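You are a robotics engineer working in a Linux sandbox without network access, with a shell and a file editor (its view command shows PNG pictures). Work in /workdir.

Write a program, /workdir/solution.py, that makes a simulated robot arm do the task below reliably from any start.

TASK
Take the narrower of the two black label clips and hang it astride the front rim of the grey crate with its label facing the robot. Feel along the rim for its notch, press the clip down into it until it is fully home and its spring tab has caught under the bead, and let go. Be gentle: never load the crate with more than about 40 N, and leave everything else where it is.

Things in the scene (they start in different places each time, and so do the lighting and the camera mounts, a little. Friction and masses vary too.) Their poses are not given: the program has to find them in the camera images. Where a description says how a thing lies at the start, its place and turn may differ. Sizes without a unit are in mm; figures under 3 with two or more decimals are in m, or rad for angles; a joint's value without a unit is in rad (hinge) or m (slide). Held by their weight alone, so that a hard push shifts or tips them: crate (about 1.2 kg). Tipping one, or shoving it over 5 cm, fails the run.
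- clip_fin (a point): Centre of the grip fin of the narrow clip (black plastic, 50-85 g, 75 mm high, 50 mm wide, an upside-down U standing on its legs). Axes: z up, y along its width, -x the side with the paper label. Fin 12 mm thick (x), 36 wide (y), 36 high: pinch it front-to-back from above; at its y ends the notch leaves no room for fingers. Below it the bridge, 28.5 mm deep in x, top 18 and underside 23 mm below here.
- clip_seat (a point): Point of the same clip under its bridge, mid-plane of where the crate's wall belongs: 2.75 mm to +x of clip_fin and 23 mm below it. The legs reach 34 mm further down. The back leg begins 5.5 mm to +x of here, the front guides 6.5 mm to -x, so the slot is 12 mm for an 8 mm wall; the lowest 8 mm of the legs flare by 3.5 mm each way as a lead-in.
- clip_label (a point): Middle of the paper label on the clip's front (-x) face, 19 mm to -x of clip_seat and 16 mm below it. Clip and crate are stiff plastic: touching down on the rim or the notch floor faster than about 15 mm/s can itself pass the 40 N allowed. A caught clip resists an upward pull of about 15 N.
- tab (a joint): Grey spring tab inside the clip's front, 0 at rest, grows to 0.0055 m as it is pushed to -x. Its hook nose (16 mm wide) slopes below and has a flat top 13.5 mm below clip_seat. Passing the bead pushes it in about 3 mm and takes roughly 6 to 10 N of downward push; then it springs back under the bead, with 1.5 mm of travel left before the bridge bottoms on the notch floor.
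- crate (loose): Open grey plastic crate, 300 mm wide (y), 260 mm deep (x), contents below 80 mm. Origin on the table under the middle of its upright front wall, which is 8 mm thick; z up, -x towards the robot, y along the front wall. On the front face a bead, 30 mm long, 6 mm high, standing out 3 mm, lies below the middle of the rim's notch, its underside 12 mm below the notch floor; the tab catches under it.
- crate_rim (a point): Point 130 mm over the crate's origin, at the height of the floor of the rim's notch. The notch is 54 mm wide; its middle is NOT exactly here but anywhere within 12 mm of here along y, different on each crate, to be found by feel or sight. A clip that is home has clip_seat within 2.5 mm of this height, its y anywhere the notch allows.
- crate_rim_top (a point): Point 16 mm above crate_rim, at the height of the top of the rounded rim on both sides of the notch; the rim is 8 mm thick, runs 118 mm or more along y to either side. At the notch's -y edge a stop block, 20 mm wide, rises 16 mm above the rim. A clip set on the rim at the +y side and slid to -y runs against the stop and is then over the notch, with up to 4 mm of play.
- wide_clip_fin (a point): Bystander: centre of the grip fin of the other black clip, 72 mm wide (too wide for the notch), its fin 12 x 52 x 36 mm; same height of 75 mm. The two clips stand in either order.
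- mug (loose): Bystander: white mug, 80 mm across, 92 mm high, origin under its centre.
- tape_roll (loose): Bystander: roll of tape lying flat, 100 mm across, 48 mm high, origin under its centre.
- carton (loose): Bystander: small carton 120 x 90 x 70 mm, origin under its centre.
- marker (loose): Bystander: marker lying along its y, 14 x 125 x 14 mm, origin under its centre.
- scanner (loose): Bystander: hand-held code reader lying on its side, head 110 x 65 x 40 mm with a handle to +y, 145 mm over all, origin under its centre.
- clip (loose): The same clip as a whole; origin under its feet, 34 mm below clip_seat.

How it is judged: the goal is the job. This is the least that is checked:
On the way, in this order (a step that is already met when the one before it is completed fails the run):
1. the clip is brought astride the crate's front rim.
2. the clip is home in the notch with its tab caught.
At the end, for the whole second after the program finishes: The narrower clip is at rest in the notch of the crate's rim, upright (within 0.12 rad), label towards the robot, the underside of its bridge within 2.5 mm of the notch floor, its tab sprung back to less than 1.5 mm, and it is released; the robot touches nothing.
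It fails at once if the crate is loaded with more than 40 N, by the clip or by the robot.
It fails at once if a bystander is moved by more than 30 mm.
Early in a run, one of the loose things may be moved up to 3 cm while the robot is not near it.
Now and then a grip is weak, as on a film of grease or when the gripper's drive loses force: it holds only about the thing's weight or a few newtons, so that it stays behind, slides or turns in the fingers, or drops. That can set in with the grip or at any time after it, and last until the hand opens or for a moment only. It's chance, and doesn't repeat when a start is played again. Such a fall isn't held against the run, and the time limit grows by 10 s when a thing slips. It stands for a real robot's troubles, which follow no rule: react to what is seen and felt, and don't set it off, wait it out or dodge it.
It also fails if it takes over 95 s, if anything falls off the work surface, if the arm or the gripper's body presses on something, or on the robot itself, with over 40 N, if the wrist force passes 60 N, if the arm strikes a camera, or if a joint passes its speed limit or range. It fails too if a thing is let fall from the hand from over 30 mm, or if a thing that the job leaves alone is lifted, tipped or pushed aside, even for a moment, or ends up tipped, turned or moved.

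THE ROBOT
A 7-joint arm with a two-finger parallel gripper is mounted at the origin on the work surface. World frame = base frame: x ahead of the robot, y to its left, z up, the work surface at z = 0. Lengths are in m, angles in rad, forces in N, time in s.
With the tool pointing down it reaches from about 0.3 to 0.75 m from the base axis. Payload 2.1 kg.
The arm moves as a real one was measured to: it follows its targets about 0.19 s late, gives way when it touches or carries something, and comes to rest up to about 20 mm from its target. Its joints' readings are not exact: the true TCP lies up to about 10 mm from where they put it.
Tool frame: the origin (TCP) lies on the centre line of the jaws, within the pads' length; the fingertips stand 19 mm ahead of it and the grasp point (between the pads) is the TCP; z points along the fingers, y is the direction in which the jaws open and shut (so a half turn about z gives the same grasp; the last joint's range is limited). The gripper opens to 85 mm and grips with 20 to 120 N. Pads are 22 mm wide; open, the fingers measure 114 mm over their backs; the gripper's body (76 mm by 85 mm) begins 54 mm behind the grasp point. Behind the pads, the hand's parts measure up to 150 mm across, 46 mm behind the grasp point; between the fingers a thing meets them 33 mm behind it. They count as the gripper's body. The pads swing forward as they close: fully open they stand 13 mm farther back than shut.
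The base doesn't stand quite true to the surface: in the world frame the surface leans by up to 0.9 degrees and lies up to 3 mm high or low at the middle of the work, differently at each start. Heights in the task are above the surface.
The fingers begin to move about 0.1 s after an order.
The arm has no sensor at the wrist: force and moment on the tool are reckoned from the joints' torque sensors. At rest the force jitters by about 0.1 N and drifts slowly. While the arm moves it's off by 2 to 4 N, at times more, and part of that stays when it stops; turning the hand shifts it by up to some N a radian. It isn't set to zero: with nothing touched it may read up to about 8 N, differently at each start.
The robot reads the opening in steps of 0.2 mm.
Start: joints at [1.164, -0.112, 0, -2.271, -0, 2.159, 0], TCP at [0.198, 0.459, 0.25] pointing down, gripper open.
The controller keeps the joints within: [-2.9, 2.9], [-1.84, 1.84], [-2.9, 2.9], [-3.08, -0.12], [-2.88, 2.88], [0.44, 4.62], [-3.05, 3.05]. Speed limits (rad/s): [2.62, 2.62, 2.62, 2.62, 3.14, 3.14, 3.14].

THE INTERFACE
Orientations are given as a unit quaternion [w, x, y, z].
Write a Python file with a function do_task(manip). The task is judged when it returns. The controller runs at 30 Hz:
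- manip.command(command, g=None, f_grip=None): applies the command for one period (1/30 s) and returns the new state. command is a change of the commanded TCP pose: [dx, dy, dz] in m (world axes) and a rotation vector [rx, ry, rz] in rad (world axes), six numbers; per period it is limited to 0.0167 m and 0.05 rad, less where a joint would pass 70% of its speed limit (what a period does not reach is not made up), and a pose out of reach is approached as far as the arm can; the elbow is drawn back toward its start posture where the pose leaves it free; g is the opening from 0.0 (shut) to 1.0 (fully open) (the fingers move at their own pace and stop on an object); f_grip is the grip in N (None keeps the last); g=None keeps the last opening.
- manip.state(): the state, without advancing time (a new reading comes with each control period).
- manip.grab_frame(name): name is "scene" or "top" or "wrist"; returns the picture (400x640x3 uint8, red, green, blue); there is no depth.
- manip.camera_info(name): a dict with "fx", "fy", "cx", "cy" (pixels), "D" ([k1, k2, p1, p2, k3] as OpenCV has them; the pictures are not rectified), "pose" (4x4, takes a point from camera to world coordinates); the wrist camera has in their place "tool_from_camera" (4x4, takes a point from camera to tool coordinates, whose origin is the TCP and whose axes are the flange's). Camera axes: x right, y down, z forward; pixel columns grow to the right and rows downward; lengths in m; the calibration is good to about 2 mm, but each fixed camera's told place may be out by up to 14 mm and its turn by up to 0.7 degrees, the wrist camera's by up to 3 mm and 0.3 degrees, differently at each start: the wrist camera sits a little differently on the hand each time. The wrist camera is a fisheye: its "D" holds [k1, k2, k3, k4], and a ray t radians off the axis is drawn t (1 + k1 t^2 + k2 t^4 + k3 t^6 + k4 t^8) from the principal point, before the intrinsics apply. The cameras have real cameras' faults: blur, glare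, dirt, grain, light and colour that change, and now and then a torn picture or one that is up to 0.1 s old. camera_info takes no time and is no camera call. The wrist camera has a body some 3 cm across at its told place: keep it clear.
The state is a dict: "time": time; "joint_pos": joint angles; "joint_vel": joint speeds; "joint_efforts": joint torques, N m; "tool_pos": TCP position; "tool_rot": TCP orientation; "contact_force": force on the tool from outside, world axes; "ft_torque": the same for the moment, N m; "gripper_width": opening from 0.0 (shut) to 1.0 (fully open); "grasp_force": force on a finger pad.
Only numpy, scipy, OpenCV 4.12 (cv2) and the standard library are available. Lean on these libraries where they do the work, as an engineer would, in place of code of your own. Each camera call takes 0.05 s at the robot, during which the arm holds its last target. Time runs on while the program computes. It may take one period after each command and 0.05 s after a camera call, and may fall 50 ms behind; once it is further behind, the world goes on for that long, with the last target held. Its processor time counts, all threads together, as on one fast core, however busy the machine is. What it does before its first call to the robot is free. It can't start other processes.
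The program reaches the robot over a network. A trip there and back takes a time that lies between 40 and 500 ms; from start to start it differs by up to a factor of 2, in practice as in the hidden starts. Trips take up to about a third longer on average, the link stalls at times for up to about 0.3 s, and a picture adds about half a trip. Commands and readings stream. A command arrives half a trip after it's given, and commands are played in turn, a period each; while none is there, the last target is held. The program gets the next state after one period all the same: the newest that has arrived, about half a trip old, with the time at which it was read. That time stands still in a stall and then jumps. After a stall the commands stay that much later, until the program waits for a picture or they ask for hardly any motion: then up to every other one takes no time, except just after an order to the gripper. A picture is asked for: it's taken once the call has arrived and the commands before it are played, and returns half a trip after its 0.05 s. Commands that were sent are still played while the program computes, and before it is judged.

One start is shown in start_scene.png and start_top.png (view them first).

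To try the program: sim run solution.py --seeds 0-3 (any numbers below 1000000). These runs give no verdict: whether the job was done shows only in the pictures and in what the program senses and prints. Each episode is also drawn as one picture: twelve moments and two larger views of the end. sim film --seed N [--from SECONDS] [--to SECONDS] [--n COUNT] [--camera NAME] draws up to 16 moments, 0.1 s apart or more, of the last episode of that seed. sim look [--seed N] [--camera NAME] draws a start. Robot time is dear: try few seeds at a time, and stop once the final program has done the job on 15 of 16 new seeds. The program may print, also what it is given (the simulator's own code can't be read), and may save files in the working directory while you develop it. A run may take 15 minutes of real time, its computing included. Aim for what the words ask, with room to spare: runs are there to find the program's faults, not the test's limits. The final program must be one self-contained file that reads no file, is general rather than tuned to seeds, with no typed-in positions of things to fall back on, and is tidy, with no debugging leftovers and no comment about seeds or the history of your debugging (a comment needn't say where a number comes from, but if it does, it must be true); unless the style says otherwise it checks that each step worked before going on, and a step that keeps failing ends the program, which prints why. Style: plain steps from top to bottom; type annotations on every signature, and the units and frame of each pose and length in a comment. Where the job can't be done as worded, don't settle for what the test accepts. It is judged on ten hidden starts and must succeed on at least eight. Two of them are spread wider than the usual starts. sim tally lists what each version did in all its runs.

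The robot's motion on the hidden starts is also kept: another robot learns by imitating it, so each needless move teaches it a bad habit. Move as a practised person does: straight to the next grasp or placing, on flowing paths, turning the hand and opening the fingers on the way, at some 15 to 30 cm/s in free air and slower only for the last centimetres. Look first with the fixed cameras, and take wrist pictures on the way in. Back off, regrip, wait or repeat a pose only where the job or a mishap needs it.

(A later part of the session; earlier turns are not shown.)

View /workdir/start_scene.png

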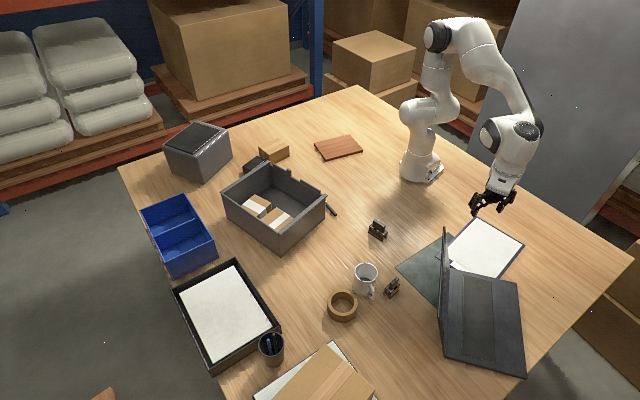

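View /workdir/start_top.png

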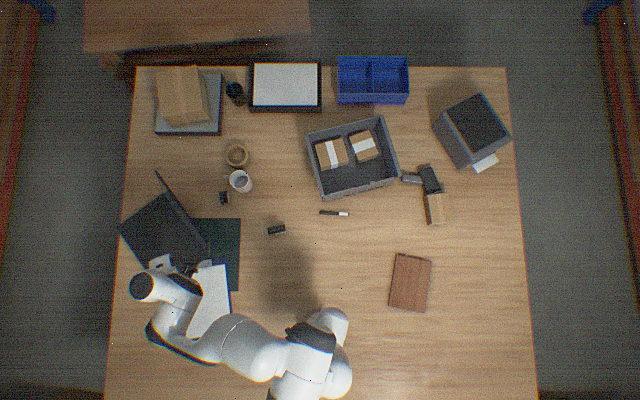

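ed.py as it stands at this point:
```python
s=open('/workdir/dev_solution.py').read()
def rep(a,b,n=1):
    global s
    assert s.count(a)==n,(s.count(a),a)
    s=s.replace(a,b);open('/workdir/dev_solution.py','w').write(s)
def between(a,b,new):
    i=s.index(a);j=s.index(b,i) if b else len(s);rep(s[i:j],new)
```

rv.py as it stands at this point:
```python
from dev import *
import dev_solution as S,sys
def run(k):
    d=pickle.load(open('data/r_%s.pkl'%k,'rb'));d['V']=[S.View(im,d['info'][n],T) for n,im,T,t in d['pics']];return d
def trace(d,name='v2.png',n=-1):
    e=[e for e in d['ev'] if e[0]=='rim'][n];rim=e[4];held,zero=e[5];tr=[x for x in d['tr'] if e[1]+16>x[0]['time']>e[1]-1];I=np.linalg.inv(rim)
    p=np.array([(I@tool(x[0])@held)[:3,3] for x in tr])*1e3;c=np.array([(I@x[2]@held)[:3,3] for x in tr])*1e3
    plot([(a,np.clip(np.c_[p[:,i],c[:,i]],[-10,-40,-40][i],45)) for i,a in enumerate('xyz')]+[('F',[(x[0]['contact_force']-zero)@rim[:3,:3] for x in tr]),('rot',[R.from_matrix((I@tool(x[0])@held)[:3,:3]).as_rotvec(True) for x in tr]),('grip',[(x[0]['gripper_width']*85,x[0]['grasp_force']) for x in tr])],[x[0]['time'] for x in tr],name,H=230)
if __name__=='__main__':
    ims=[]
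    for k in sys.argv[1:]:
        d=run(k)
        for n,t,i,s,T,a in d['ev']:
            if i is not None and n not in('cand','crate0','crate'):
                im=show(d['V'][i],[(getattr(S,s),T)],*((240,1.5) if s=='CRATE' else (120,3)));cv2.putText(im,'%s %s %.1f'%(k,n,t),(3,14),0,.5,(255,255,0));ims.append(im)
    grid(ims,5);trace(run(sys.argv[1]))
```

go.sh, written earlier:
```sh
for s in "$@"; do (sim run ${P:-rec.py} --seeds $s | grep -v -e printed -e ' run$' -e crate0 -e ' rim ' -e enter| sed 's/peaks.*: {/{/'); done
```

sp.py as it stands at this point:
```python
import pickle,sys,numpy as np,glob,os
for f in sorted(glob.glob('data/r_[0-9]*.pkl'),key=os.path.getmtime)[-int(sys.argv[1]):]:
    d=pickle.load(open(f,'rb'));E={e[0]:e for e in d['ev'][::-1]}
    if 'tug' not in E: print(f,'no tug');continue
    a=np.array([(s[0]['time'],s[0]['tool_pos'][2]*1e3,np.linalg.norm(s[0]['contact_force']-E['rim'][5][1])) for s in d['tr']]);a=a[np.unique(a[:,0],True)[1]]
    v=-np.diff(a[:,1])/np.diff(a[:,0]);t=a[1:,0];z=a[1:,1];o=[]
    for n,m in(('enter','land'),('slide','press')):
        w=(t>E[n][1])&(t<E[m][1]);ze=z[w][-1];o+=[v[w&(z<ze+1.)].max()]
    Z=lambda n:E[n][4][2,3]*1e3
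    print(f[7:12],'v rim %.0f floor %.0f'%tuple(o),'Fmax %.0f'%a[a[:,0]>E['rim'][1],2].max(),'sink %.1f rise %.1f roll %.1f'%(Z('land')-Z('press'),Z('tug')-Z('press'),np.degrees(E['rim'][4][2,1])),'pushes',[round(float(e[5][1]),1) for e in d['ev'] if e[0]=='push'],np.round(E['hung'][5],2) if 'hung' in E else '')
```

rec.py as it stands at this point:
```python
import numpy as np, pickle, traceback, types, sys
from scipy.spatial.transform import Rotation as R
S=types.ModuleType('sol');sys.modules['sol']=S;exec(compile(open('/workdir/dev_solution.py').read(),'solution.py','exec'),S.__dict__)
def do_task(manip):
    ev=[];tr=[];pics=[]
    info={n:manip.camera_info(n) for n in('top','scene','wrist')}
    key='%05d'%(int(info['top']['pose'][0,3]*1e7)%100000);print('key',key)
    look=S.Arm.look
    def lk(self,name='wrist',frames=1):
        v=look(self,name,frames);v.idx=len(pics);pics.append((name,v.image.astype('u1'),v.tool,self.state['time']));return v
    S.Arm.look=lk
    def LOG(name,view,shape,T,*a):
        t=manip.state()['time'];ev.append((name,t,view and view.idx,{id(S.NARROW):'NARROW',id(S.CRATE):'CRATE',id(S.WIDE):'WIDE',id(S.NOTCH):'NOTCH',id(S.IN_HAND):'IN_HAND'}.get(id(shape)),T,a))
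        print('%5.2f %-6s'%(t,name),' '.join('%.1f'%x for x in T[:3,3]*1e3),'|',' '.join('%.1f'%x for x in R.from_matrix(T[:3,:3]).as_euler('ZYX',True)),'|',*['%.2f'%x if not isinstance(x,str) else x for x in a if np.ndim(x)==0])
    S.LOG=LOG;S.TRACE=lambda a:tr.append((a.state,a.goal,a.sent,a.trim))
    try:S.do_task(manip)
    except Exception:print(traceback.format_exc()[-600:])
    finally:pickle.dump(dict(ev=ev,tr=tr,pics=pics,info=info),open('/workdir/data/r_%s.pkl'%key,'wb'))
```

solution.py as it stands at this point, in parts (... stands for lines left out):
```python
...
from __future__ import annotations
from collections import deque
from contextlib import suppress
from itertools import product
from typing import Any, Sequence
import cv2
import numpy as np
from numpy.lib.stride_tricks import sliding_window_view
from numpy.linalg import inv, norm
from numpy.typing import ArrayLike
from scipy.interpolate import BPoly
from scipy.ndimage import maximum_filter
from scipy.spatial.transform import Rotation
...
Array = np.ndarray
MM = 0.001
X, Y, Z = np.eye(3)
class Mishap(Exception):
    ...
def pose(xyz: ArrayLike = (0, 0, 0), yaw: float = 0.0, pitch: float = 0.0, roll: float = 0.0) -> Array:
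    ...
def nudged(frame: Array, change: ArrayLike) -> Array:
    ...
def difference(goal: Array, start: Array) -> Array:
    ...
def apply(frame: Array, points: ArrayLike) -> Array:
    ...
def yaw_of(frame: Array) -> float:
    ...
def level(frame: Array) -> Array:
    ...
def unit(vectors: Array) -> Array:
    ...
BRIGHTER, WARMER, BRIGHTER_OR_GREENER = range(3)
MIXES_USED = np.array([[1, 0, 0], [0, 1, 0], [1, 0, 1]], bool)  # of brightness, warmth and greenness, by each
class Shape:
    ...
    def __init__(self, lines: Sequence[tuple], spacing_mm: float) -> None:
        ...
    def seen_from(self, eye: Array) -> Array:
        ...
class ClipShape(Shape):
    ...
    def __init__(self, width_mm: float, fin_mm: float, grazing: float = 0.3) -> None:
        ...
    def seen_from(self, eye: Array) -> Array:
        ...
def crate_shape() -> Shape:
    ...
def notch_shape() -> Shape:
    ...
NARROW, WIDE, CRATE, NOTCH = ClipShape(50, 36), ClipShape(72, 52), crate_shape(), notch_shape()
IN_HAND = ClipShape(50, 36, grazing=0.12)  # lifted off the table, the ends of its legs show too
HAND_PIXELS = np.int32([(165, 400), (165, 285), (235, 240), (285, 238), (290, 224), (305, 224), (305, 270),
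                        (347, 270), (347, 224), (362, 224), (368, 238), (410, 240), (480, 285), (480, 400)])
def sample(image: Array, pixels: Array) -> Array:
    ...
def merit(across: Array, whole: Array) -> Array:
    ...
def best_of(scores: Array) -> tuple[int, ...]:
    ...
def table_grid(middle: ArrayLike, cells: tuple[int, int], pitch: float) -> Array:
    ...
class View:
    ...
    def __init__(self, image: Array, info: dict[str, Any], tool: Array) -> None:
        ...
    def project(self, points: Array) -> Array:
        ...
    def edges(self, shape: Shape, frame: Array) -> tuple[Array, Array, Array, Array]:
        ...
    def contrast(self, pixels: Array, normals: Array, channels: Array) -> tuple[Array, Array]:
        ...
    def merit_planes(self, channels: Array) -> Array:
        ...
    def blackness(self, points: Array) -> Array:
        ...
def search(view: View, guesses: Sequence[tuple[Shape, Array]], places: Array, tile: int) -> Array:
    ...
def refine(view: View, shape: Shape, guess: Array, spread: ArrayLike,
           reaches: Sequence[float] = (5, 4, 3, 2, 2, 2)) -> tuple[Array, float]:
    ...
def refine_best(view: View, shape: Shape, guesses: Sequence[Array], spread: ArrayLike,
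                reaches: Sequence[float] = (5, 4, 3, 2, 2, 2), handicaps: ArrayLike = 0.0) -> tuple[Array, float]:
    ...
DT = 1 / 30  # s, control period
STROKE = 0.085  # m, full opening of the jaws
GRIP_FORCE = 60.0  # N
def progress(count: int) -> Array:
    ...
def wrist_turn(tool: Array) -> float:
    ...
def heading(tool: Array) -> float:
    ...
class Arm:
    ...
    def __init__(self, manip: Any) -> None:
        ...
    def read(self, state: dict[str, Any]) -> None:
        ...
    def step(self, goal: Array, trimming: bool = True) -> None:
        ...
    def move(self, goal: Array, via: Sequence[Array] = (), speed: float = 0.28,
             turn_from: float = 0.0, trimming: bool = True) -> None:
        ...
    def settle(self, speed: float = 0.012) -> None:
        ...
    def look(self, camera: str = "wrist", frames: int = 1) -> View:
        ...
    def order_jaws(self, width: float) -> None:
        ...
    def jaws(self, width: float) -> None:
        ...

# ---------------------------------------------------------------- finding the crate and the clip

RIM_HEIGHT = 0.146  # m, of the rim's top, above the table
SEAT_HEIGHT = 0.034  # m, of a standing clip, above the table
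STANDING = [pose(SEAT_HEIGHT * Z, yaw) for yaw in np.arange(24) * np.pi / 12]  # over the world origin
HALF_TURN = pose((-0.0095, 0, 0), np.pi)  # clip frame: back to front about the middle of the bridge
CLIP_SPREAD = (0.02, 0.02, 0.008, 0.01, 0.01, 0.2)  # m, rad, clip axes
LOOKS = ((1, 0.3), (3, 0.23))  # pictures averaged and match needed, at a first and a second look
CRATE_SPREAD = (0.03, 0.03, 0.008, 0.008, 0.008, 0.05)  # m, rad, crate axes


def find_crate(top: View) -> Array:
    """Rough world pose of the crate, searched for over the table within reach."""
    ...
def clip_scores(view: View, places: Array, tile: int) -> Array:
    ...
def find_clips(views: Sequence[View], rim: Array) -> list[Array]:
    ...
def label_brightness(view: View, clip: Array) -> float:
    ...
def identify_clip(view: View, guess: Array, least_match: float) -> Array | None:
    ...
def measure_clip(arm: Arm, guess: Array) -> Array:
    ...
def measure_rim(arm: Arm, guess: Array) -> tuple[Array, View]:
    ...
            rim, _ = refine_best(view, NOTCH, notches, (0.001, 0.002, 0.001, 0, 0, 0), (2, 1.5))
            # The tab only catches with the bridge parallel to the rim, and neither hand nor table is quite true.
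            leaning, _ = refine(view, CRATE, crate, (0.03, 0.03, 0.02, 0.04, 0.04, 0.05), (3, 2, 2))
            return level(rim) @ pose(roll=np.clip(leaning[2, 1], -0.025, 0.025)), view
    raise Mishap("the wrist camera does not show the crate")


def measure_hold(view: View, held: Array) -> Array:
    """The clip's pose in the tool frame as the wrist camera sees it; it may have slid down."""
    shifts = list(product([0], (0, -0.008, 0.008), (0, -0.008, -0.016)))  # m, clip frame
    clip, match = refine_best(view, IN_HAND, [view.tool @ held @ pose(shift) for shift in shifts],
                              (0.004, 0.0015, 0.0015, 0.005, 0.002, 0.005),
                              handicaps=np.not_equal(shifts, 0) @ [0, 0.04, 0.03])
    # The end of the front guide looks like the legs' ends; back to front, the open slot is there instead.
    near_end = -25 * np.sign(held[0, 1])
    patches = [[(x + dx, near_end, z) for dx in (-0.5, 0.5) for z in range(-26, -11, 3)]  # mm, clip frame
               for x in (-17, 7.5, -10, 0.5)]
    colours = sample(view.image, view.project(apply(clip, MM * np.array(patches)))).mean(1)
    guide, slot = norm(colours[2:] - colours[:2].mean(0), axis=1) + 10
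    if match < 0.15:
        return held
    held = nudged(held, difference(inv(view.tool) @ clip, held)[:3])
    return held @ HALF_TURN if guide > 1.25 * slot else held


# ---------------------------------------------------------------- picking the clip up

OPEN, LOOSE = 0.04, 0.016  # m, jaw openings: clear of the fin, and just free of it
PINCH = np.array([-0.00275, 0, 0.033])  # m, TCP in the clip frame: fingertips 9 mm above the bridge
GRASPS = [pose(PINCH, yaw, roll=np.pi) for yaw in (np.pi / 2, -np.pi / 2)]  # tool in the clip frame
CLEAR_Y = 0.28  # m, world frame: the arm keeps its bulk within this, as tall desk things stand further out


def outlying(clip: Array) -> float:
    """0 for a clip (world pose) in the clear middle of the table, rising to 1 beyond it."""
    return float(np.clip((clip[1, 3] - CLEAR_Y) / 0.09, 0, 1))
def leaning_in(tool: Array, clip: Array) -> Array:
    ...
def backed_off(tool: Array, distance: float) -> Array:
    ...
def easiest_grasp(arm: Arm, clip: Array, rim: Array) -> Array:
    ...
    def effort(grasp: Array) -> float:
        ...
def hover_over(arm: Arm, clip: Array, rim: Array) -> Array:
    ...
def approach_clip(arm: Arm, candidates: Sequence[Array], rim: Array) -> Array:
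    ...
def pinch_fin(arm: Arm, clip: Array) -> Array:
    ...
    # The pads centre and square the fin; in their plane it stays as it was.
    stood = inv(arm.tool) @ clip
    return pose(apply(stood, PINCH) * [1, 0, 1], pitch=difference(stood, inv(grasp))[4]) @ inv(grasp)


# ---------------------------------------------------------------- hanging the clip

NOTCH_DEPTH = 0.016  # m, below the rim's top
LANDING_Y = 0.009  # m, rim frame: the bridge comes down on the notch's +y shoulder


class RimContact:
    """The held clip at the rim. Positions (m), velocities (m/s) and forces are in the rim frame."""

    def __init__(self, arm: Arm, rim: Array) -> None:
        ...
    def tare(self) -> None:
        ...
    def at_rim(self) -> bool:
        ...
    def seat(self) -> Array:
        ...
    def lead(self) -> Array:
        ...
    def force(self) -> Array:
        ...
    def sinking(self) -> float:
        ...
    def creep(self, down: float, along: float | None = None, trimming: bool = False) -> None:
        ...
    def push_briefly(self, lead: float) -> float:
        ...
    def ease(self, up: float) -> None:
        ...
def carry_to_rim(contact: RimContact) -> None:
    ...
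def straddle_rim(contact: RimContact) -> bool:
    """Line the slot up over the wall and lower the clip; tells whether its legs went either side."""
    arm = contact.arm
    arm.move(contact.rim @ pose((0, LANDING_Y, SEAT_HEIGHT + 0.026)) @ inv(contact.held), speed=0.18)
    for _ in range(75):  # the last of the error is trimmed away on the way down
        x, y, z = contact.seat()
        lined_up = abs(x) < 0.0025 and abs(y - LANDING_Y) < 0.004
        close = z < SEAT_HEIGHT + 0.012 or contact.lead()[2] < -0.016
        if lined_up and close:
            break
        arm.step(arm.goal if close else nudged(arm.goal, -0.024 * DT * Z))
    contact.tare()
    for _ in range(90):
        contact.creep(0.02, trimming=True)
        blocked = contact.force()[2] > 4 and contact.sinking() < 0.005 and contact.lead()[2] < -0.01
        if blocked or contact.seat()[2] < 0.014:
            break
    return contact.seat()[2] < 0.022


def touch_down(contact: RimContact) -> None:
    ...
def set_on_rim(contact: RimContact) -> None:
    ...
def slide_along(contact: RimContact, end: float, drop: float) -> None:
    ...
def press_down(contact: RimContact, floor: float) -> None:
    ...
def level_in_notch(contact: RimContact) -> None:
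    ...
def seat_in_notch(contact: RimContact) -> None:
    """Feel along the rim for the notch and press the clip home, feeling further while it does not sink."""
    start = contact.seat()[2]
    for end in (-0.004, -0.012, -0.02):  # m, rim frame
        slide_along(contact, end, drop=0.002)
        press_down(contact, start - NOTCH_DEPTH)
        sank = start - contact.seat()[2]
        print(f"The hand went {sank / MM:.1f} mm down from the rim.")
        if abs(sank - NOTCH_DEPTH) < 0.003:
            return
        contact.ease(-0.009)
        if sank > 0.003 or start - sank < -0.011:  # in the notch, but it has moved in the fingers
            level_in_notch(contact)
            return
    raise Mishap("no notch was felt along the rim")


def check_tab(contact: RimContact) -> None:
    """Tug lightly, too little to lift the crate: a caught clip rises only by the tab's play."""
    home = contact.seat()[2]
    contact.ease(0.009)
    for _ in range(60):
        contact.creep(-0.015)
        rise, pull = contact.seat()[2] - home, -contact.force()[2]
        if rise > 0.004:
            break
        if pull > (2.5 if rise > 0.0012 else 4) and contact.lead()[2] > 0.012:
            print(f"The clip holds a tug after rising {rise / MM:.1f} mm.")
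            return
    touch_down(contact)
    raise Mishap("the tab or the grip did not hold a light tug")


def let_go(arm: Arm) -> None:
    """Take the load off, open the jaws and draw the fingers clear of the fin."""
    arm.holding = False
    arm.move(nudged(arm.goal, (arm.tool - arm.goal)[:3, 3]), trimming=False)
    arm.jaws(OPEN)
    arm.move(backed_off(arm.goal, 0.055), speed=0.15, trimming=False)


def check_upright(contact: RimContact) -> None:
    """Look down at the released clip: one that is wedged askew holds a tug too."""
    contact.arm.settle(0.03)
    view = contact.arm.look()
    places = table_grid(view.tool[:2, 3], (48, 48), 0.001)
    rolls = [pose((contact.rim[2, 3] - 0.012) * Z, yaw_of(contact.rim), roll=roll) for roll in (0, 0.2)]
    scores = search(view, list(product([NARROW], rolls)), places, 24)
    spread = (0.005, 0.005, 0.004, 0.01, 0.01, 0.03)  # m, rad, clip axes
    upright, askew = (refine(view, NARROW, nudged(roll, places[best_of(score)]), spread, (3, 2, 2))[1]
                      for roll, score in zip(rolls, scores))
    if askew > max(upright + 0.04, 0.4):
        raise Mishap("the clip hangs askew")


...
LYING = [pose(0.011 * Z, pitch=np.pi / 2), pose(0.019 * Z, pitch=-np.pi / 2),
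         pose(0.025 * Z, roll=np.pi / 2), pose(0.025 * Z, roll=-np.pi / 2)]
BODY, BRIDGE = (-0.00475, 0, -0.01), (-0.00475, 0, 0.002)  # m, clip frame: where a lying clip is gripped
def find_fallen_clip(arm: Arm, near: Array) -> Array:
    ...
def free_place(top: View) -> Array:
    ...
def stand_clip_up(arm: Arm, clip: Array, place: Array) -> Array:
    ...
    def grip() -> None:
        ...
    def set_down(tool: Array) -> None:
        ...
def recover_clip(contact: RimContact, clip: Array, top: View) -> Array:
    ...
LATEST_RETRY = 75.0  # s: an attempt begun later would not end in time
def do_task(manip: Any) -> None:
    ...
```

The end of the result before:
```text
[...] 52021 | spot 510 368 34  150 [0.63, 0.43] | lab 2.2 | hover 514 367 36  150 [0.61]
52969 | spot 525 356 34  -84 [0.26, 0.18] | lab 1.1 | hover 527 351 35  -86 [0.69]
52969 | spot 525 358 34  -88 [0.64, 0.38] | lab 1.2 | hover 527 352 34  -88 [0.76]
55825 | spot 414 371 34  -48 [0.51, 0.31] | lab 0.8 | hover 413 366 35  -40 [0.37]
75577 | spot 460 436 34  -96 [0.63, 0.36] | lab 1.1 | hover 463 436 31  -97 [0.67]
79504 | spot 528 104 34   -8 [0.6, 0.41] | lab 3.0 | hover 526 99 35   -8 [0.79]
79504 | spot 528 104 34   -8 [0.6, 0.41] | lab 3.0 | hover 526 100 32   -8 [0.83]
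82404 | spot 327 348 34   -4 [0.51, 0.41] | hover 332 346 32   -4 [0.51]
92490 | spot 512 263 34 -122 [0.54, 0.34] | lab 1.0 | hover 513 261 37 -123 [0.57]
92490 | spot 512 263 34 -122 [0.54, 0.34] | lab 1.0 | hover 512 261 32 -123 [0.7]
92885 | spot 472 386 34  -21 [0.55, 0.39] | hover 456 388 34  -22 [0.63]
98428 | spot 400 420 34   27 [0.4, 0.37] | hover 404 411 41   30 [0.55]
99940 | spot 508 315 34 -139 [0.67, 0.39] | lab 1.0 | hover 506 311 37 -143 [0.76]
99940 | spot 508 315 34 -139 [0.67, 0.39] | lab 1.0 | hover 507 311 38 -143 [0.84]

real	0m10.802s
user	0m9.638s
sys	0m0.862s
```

```bash
cd /workdir; export OPENBLAS_NUM_THREADS=1; python3 - <<'E'
from ed import *
between("            if match < CLEAR_MATCH:  # a faint","        clip, match = max(fits",'''            if match > CLEAR_MATCH:
                LOG("hover", view, NARROW, clip, match)  #DEV
                return level(clip)
            start = nudged(clip, (guess[2, 3] - clip[2, 3]) * Z)  # a faint outline tells little about its distance
            fits.append((refine(view, model, start, (0.02, 0.02, 0.002, 0.005, 0.005, 0.2))[0], match))
''')
between("def measure_hold","# ---------------------------------------------------------------- picking",'''def legs_agree(view: View, clip: Array) -> float:
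    """Well above 1 if the held clip's legs look as its world pose says; about 1 if they are out of sight.

    The end of the front guide is coloured like the legs' ends, while the slot beside it shows the table.
    """
    near_end = 25 * np.sign(apply(inv(clip), view.camera[:3, 3])[1])
    patches = [[(x + dx, near_end, z) for dx in (-0.5, 0.5) for z in range(-26, -11, 3)]  # mm, clip frame
               for x in (-17, 7.5, -10, 0.5)]
    colours = sample(view.image, view.project(apply(clip, MM * np.array(patches)))).mean(1)
    guide, slot = norm(colours[2:] - colours[:2].mean(0), axis=1) + 20
    return slot / guide


def measure_hold(view: View, held: Array) -> Array:
    """The clip's pose in the tool frame as the wrist camera sees it, given the pose it should have."""
    expected = view.tool @ held
    spread = (0.004, 0.0015, 0.0015, 0.005, 0.002, 0.005)  # m, rad, clip axes
    clip, match = refine(view, IN_HAND, expected, spread)
    if match < 0.35 or legs_agree(view, clip) < 2:  # it may have slid or swung, or be back to front
        slips = np.array(list(product((0, -0.008, 0.008), (0, -0.008, -0.016), (0, np.pi), (0, -0.14, 0.14))))
        starts = [expected @ pose(PINCH + (0, y, z), yaw, roll=roll) @ pose(-PINCH) for y, z, yaw, roll in slips]
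        clip, match = refine_best(view, IN_HAND, starts, spread, (5, 3, 2), (slips != 0) @ [0.02, 0.02, 0, 0.03])
        clip = clip if clip[:3, 0] @ expected[:3, 0] > 0 else clip @ HALF_TURN
        if legs_agree(view, clip) < 0.5:
            clip = clip @ HALF_TURN
    LOG("held", view, IN_HAND, clip, match, *(difference(inv(expected) @ clip, np.eye(4)) * np.repeat([1e3, 57.3], 3)), "legs", legs_agree(view, clip))  #DEV
    return inv(view.tool) @ clip if match > 0.15 else held


''')
line="PINCH = np.array([-0.00275, 0, 0.033])  # m, TCP in the clip frame: fingertips 9 mm above the bridge\n"
rep(line,"");rep("CLIP_SPREAD = (",line+"CLIP_SPREAD = (")
between("    for _ in range(60):\n        contact.creep(-0.015)","    LOG(\"tugfail",'''    for _ in range(75):
        contact.creep(-0.015)
        rise, pull = contact.seat()[2] - home, -contact.force()[2]
        if rise > 0.0035:
            break
        if pull > 3.5 and contact.lead()[2] > 0.013 and contact.sinking() > -0.002:
            LOG("tug", None, None, pose(contact.seat()), *contact.force(), *contact.lead() * 1e3)  #DEV
            print(f"The clip holds a tug after rising {rise / MM:.1f} mm.")
            return
''')
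rep("if abs(sank - NOTCH_DEPTH) < 0.003:","if -0.003 < sank - NOTCH_DEPTH < 0.0015:")
between("    places = table_grid(view.tool","        raise Mishap(\"the clip hangs askew",'''    places = table_grid(view.tool[:2, 3], (60, 60), 0.001)
    rolls = [pose((contact.rim[2, 3] - 0.012) * Z, yaw_of(contact.rim), roll=roll) for roll in (0, 0.2, 0.35)]
    scores = search(view, list(product([NARROW], rolls)), places, 20)
    spread = (0.005, 0.005, 0.004, 0.01, 0.01, 0.06)  # m, rad, clip axes
    upright, *askew = (refine(view, NARROW, nudged(roll, places[best_of(score)]), spread, (3, 2, 2))[1]
                       for roll, score in zip(rolls, scores))
    LOG("hung", view, NARROW, nudged(rolls[0], places[best_of(scores[0])]), upright, *askew)  #DEV
    if max(askew) > max(upright + 0.04, 0.3):
''')
E
cat > t15.py <<'E'
from rv import *
from dev_solution import *
import time,types
out=[]
S.LOG=lambda n,v,s,T,*a:out.append(a)
for k in [f[7:12] for f in sorted(glob.glob('data/r_[0-9]*'))]:
    d=run(k);e=next(e for e in d['ev'] if e[0]=='held');v=d['V'][e[2]];H=inv(v.tool)@e[4];print(k,end=' ')
    for y,z,yaw,roll in((0,.001,0,0),(0,0,np.pi,0),(0,.002,0,.13),(0,.002,0,-.13),(0,.01,0,0),(.007,0,0,0)):
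        t=time.time();h=measure_hold(v,H@inv(pose(PINCH+(0,y,z),yaw,roll=roll)@pose(-PINCH)));D=difference(inv(H)@h,np.eye(4))
        print('| %.2f L%4.1f %2.0f %2.0f %3.0f r%2.0f%s'%(out[-1][0],out[-1][-1],*D[:3]*1e3,D[3]*57,'F' if abs(D[5])>1 else ' '),end='')
    print('%.2fs'%(time.time()-t),end=' ')
    for e in d['ev']:
        if e[0]=='hung':
            c=types.SimpleNamespace(rim=[x for x in d['ev'] if x[0]=='rim'][-1][4],arm=types.SimpleNamespace(settle=lambda x:0,look=lambda:d['V'][e[2]]))
            try:check_upright(c)
            except Mishap:print('ASKEW',end='')
            print(np.round(out[-1],2),end='')
    print()
E
python3 t15.py
```

```text
01404 | 0.41 L 5.7  0  0   1 r 0 | 0.41 L 5.7  0  1   2 r 0 | 0.36 L 5.4 -1 -1  -2 r-7 | 0.41 L 5.7 -0  0  -0 r-1 | 0.34 L 5.9 -0 -4  -8 r 8 | 0.37 L 5.3 -1 -3  -1 r-0 0.01s [0.54 0.37 0.36]
02014 | 0.49 L 3.7 -0 -2   1 r-0 | 0.49 L 3.7 -0 -2   1 r-0 | 0.41 L 2.3  0 -3   0 r-7 | 0.37 L 4.7 -0  1  -2 r 7 | 0.36 L 3.6 -0 -0  -9 r-0 | 0.38 L 2.3  0 -5   1 r-0 0.01s 
02034 | 0.42 L 2.1  0 -0   0 r-0 | 0.43 L 2.1  0 -0   1 r-0 | 0.42 L 2.1 -0  0  -0 r 0 | 0.42 L 2.1  0  0  -0 r-1 | 0.33 L 1.8 -0  1  -8 r-0 | 0.42 L 2.1  0 -0   1 r-0 0.17s 
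03141 | 0.44 L 3.3 -0 -9   1 r 0 | 0.46 L 3.3 -0 -9   2 r 0 | 0.44 L 4.1  0 -11  -0 r-7 | 0.32 L 0.8  0 -3  -1 r 7 | 0.23 L 0.8  1 -1  -9 r 0 | 0.41 L 3.3 -0 -8   1 r 0 0.01s 
04449 | 0.49 L 3.9 -0  0   1 r 0 | 0.49 L 3.9  0  0   1 r 0 | 0.44 L 3.8  0 -1  -2 r-7 | 0.50 L 3.9 -0  0  -0 r-1 | 0.38 L 2.3 -0 -1  -9 r-0 | 0.48 L 3.8 -0 -1  -0 r 0 0.01s [0.45 0.36 0.31]
13114 | 0.48 L 4.1  0 -0   1 r-0 | 0.48 L 4.1  0 -0   1 r-0 | 0.37 L 2.7  0 -2  -1 r-7 | 0.37 L 4.8 -0  2  -2 r 7 | 0.38 L 4.7 -1  1  -9 r-0 | 0.48 L 4.1  0 -0   1 r-0 0.16s 
23663 | 0.34 L 1.1  0  3   1 r 8 | 0.33 L 0.9 -9  3   1 r 0F| 0.29 L 2.5  0  0  -1 r 1 | 0.32 L 2.2  0  2  -1 r 7 | 0.18 L 2.8  1  2  -9 r-0 | 0.33 L 2.2  0  0   1 r 8 0.16s 
29325 | 0.38 L 5.7 -0  0  -1 r 0 | 0.38 L 5.6  0 -0  -0 r 0 | 0.39 L 5.7 -0  0  -1 r 1 | 0.36 L 4.2 -0  2  -2 r 7 | 0.36 L 4.0 -0  1  -8 r 0 | 0.38 L 5.7 -0  0  -1 r 0 0.16s [0.28 0.23 0.24]
29936 | 0.49 L 3.0 -0  0   0 r 0 | 0.49 L 3.0 -0  0   1 r 0 | 0.52 L 2.5  0 -2  -1 r-7 | 0.42 L 2.9 -0  1  -0 r 7 | 0.37 L 2.7 -0  0  -9 r 0 | 0.49 L 2.8  0 -2  -1 r 0 0.01s [0.35 0.38 0.38]
30874 | 0.50 L 3.9 -0  0   1 r 0 | 0.49 L 4.1 -0  0   2 r 0 | 0.41 L 4.7 -0 -1  -2 r-7 | 0.50 L 3.9 -0  0  -0 r-1 | 0.38 L 2.7 -1 -2  -9 r-0 | 0.48 L 4.7 -0 -2  -0 r 0 0.01s 
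35082 | 0.36 L 2.3  0  0  -0 r-0 | 0.36 L 2.2  0 -0   0 r 0 | 0.37 L 2.3  0  0  -0 r 1 | 0.35 L 3.2  0  1  -1 r 7 | 0.25 L 2.0  1  1  -9 r-0 | 0.39 L 3.1 -0 -0   2 r 8 0.14s 
35129 | 0.48 L 5.6  0  0   0 r 0 | 0.48 L 5.8  0  1   1 r 0 | 0.41 L 4.8 -0 -1  -2 r-7 | 0.48 L 5.5 -0  0  -0 r-1 | 0.37 L 2.9 -1 -1  -9 r-0 | 0.48 L 5.8  0  1   1 r 0 0.17s 
37122 | 0.45 L 5.9  0  0   1 r-0 | 0.45 L 6.0  0  0   2 r-0 | 0.45 L 5.9  0  0   1 r 1 | 0.37 L 5.9  0  2  -2 r 7 | 0.33 L 3.6  0  1  -9 r-0 | 0.45 L 6.0  0  0   1 r-0 0.17s 
42632 | 0.49 L 4.1  0  0   1 r 0 | 0.48 L 4.2 -0  0   1 r 0 | 0.48 L 5.8 -0 -1  -2 r-7 | 0.37 L 2.4  0  2  -0 r 7 | 0.38 L 2.6 -1 -2  -9 r-0 | 0.48 L 4.6 -0 -1  -0 r 0 0.01s [0.49 0.41 0.37]
52021 | 0.15 L 0.7  1 -0  -9 r 0 | 0.15 L 1.4 -8 -1  -9 r 0F| 0.16 L 0.7  1  2 -11 r-7 | 0.13 L 0.6  0  5  -2 r 7 | 0.15 L 0.7  1 -0 -10 r-0 | 0.16 L 0.7  1  0  -9 r 0 0.16s 
52969 | 0.40 L 3.1  0  0  -0 r 0 | 0.40 L 3.0  0  0   0 r 0 | 0.41 L 3.2  0  1  -1 r 1 | 0.42 L 2.8 -0  2  -1 r 7 | 0.33 L 2.8 -1  2  -9 r 0 | 0.40 L 3.1  0  0   0 r 0 0.15s 
55825 | 0.43 L 5.0  0 -0  -1 r 0 | 0.47 L 6.0  0  3  -7 r 8 | 0.43 L 5.2  0 -0  -2 r 1 | 0.48 L 5.8  0  1  -3 r 7 | 0.42 L 5.8  1  2  -9 r 0 | 0.39 L 3.1  1 -3   1 r 0 0.01s 
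75577 | 0.39 L 1.2  0  2  -0 r 8 | 0.39 L 1.1 -9  1   0 r 0F| 0.29 L 1.4  0 -0   0 r 0 | 0.36 L 1.6  0  4  -0 r 7 | 0.21 L 1.1  1  1  -9 r-0 | 0.37 L 1.5  0 -0   2 r 8 0.16s [0.57 0.52 0.53]
79504 | 0.47 L 5.5  0 -0   1 r-0 | 0.48 L 5.9  0 -0   2 r-0 | 0.41 L 3.0  0 -1   1 r-7 | 0.47 L 5.5  0  0   0 r-1 | 0.41 L 3.7  0  1  -9 r-0 | 0.48 L 5.9  0 -0   2 r-0 0.17s [0.61 0.55 0.56]
82404 | 0.47 L 5.4 -0  0  -0 r-0 | 0.47 L 5.3 -0  0  -0 r-0 | 0.42 L 4.0  0 -1  -1 r-7 | 0.47 L 6.0 -0  2  -2 r 7 | 0.41 L 5.3 -0  1  -8 r-0 | 0.47 L 5.4  0 -2   1 r 0 0.01s [0.38 0.37 0.35]
92490 | 0.54 L 5.5 -0  0   0 r 0 | 0.53 L 5.5 -0  0   1 r 0 | 0.40 L 4.5  0 -1  -2 r-7 | 0.44 L 3.1  0  1  -2 r 7 | 0.46 L 4.7 -0 -1  -9 r 0 | 0.52 L 5.5 -0 -1  -1 r 0 0.01s [0.5  0.31 0.28]
92885 | 0.50 L 7.4  0 -0   1 r-0 | 0.50 L 7.4  0 -1   2 r-0 | 0.44 L 4.4  0 -2   0 r-7 | 0.50 L 6.1 -0  2  -1 r 7 | 0.38 L 3.2 -0  0  -9 r-0 | 0.37 L 2.7  0 -6   1 r 0 0.01s [0.61 0.44 0.46]
98428 | 0.47 L 2.3  0 -0   0 r-0 | 0.47 L 2.3  0 -0   1 r-0 | 0.43 L 2.0  0 -2  -0 r-7 | 0.46 L 2.6  0  2  -0 r 7 | 0.37 L 2.0 -1  2  -9 r 8 | 0.47 L 2.3  0 -0   1 r-0 0.18s 
99940 | 0.49 L 5.0 -0  1  -0 r 0 | 0.49 L 5.0 -0  1   1 r 0 | 0.38 L 4.2  0 -1  -2 r-7 | 0.39 L 4.6  0  2  -1 r 7 | 0.43 L 4.0 -0 -0  -9 r 0 | 0.48 L 5.0 -0  1   1 r 0 0.16s
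```

```bash
cd /workdir; export OPENBLAS_NUM_THREADS=1; python3 - <<'E'
from ed import *
between("def measure_hold","# ---------------------------------------------------------------- picking",'''def measure_hold(view: View, held: Array) -> Array:
    """The clip's pose in the tool frame as the wrist camera sees it; it may have slid, or be back to front."""
    shifts = list(product([0], (0, -0.008, 0.008), (0, -0.008, -0.016)))  # m, clip frame
    clip, match = refine_best(view, IN_HAND, [view.tool @ held @ pose(shift) for shift in shifts],
                              (0.004, 0.0015, 0.0015, 0.005, 0.002, 0.005),
                              handicaps=np.not_equal(shifts, 0) @ [0, 0.04, 0.03])
    LOG("held", view, IN_HAND, clip, match, *(difference(inv(view.tool) @ clip, held)[:3] * 1e3), "legs", legs_agree(view, clip))  #DEV
    if match < 0.15:
        return held
    held = nudged(held, difference(inv(view.tool) @ clip, held)[:3])
    back_to_front = legs_agree(view, clip) < 0.6 and legs_agree(view, clip @ HALF_TURN) > 1.7
    return held @ HALF_TURN if back_to_front else held


''')
line="PINCH = np.array([-0.00275, 0, 0.033])  # m, TCP in the clip frame: fingertips 9 mm above the bridge\n"
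rep(line,"");rep("GRASPS = [",line+"GRASPS = [")
rep("table_grid(view.tool[:2, 3], (60, 60), 0.001)","table_grid((backed_off(view.tool, -WITHDRAWAL) @ contact.held)[:2, 3], (40, 40), 0.001)")
rep("backed_off(arm.goal, 0.055)","backed_off(arm.goal, WITHDRAWAL)")
rep("NOTCH_DEPTH = 0.016","WITHDRAWAL = 0.055  # m, along the fingers, after letting go\nNOTCH_DEPTH = 0.016")
s=open('rec.py').read()
for n,sg in(('swingA',1),('swingB',-1)):
  open(n+'.py','w').write(s.replace("    try:S.do_task","""    f=S.pinch_fin;n=[]
    def g(arm,c):
        n.append(1);r=%d*.13*np.sign(c[:3,1]@arm.tool[:3,0])*(len(n)==1)
        return f(arm,c@S.pose(S.PINCH,roll=r)@S.pose(-S.PINCH))
    S.pinch_fin=g
    try:S.do_task"""%-sg))
E
python3 t15.py; P=swingA.py bash go.sh 204 13
```

```text
01404 | 0.41 L 5.7  0  0   1 r 0 | 0.30 L 0.2  0  1   1 r 0 | 0.36 L 5.4 -1 -1  -2 r-7 | 0.31 L 4.0  0  2  -0 r 7 | 0.24 L 5.8 -1 -2 -10 r 0 | 0.37 L 5.3 -1 -3  -1 r 0 0.05s seed 204: ran (26.38 s, 1.57 s of it while the program computed)
  {'wrist_N': 14.94, 'joint_speed': 0.28}
    key 42632
     3.94 spot   392.2 351.7 34.2 | 117.7 0.1 -0.1 | 0.35 wide 0.29
     3.94 label  388.5 337.3 49.6 | 118.5 0.5 -0.0 | 0.44 2.19
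     5.33 hover  395.0 351.0 36.8 | 121.2 0.1 -0.0 | 0.68
     7.03 grip   -2.6 -5.9 33.5 | -90.2 -4.9 -174.1 | 11.02 60.79
    10.87 notch  605.5 -116.3 150.0 | -8.4 -1.0 -0.1 | 0.58 -10.86
    10.96 held   543.7 -126.1 217.7 | -9.0 0.1 0.2 | 0.35 1.70 2.18 -0.36 legs 0.83
    16.12 land   0.4 10.5 -1.3 | 0.0 0.0 0.0 | -0.24 0.35 2.73 -0.30 -1.16 -8.36
    17.05 slide  0.1 4.4 -3.4 | 0.0 0.0 0.0 | -0.78 0.87 1.26 0.07 -7.40 -8.94
    21.66 press  -0.8 5.0 -17.7 | 0.0 0.0 0.0 | -3.81 0.42 10.53 -0.07 -0.56 -22.42
    The hand went 16.4 mm down from the rim.
    22.89 tug    -0.5 5.5 -16.7 | 0.0 0.0 0.0 | -1.06 -0.03 -3.71 -2.64 -0.46 19.06
    The clip holds a tug after rising 0.9 mm.
    25.05 hung   606.2 -112.6 138.0 | -8.4 0.0 0.0 | 0.49 0.30 0.31
    The clip is home and its tab has caught.
seed 13: ran (34.39 s, 1.48 s of it while the program computed)
  {'wrist_N': 19.24, 'joint_speed': 0.32}
    key 79504
     3.92 spot   527.7 103.7 34.2 | -7.9 0.1 -0.0 | 0.61 wide 0.39
     3.92 label  526.0 102.3 37.7 | -8.8 0.2 -0.1 | 0.35 3.00
     5.28 hover  525.9 99.6 34.6 | -7.6 -0.2 -0.1 | 0.79
     7.04 grip   -2.2 0.3 34.7 | 90.3 -0.5 -179.5 | 11.02 59.75
     9.55 notch  567.9 -161.2 149.5 | 17.1 0.1 -0.4 | 0.60 6.63
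     9.62 held   500.3 -118.3 215.2 | 14.2 -0.2 -1.3 | 0.31 2.24 -0.12 -1.31 legs 1.11
    15.22 land   -1.8 11.3 -4.8 | 0.0 0.0 0.0 | -1.36 1.14 2.52 1.88 -1.32 -6.68
    16.46 slide  -2.6 2.2 -7.0 | 0.0 0.0 0.0 | 0.74 1.64 2.54 3.09 -7.77 -9.24
    20.93 press  -2.5 2.2 -16.2 | 0.0 0.0 0.0 | -2.40 1.82 10.07 -0.52 0.19 -20.68
    The hand went 11.4 mm down from the rim.
    23.26 slide  -3.9 -5.4 -16.1 | 0.0 0.0 0.0 | 1.62 4.54 2.19 2.18 -15.49 -8.29
    25.49 land   -2.8 1.5 -25.2 | 0.0 0.0 0.0 | 0.09 0.07 2.67 -1.27 2.40 -7.31
    29.12 press  -2.6 1.5 -25.4 | 0.0 0.0 0.0 | -0.70 0.97 10.48 -2.50 4.43 -22.38
    31.02 tug    -2.9 1.2 -23.0 | 0.0 0.0 0.0 | 0.44 -0.20 -4.69 0.33 0.00 16.43
    The clip holds a tug after rising 2.1 mm.
    33.07 hung   566.9 -174.6 137.5 | 17.1 0.0 0.0 | 0.68 0.53 0.57
    The clip is home and its tab has caught.
Traceback (most recent call last):
  File "/workdir/t15.py", line 15, in <module>
    try:check_upright(c)
        ~~~~~~~~~~~~~^^^
  File "/workdir/dev_solution.py", line 946, in check_upright
    places = table_grid((backed_off(view.tool, -WITHDRAWAL) @ contact.held)[:2, 3], (40, 40), 0.001)
                                                              ^^^^^^^^^^^^
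AttributeError: 'types.SimpleNamespace' object has no attribute 'held'
```

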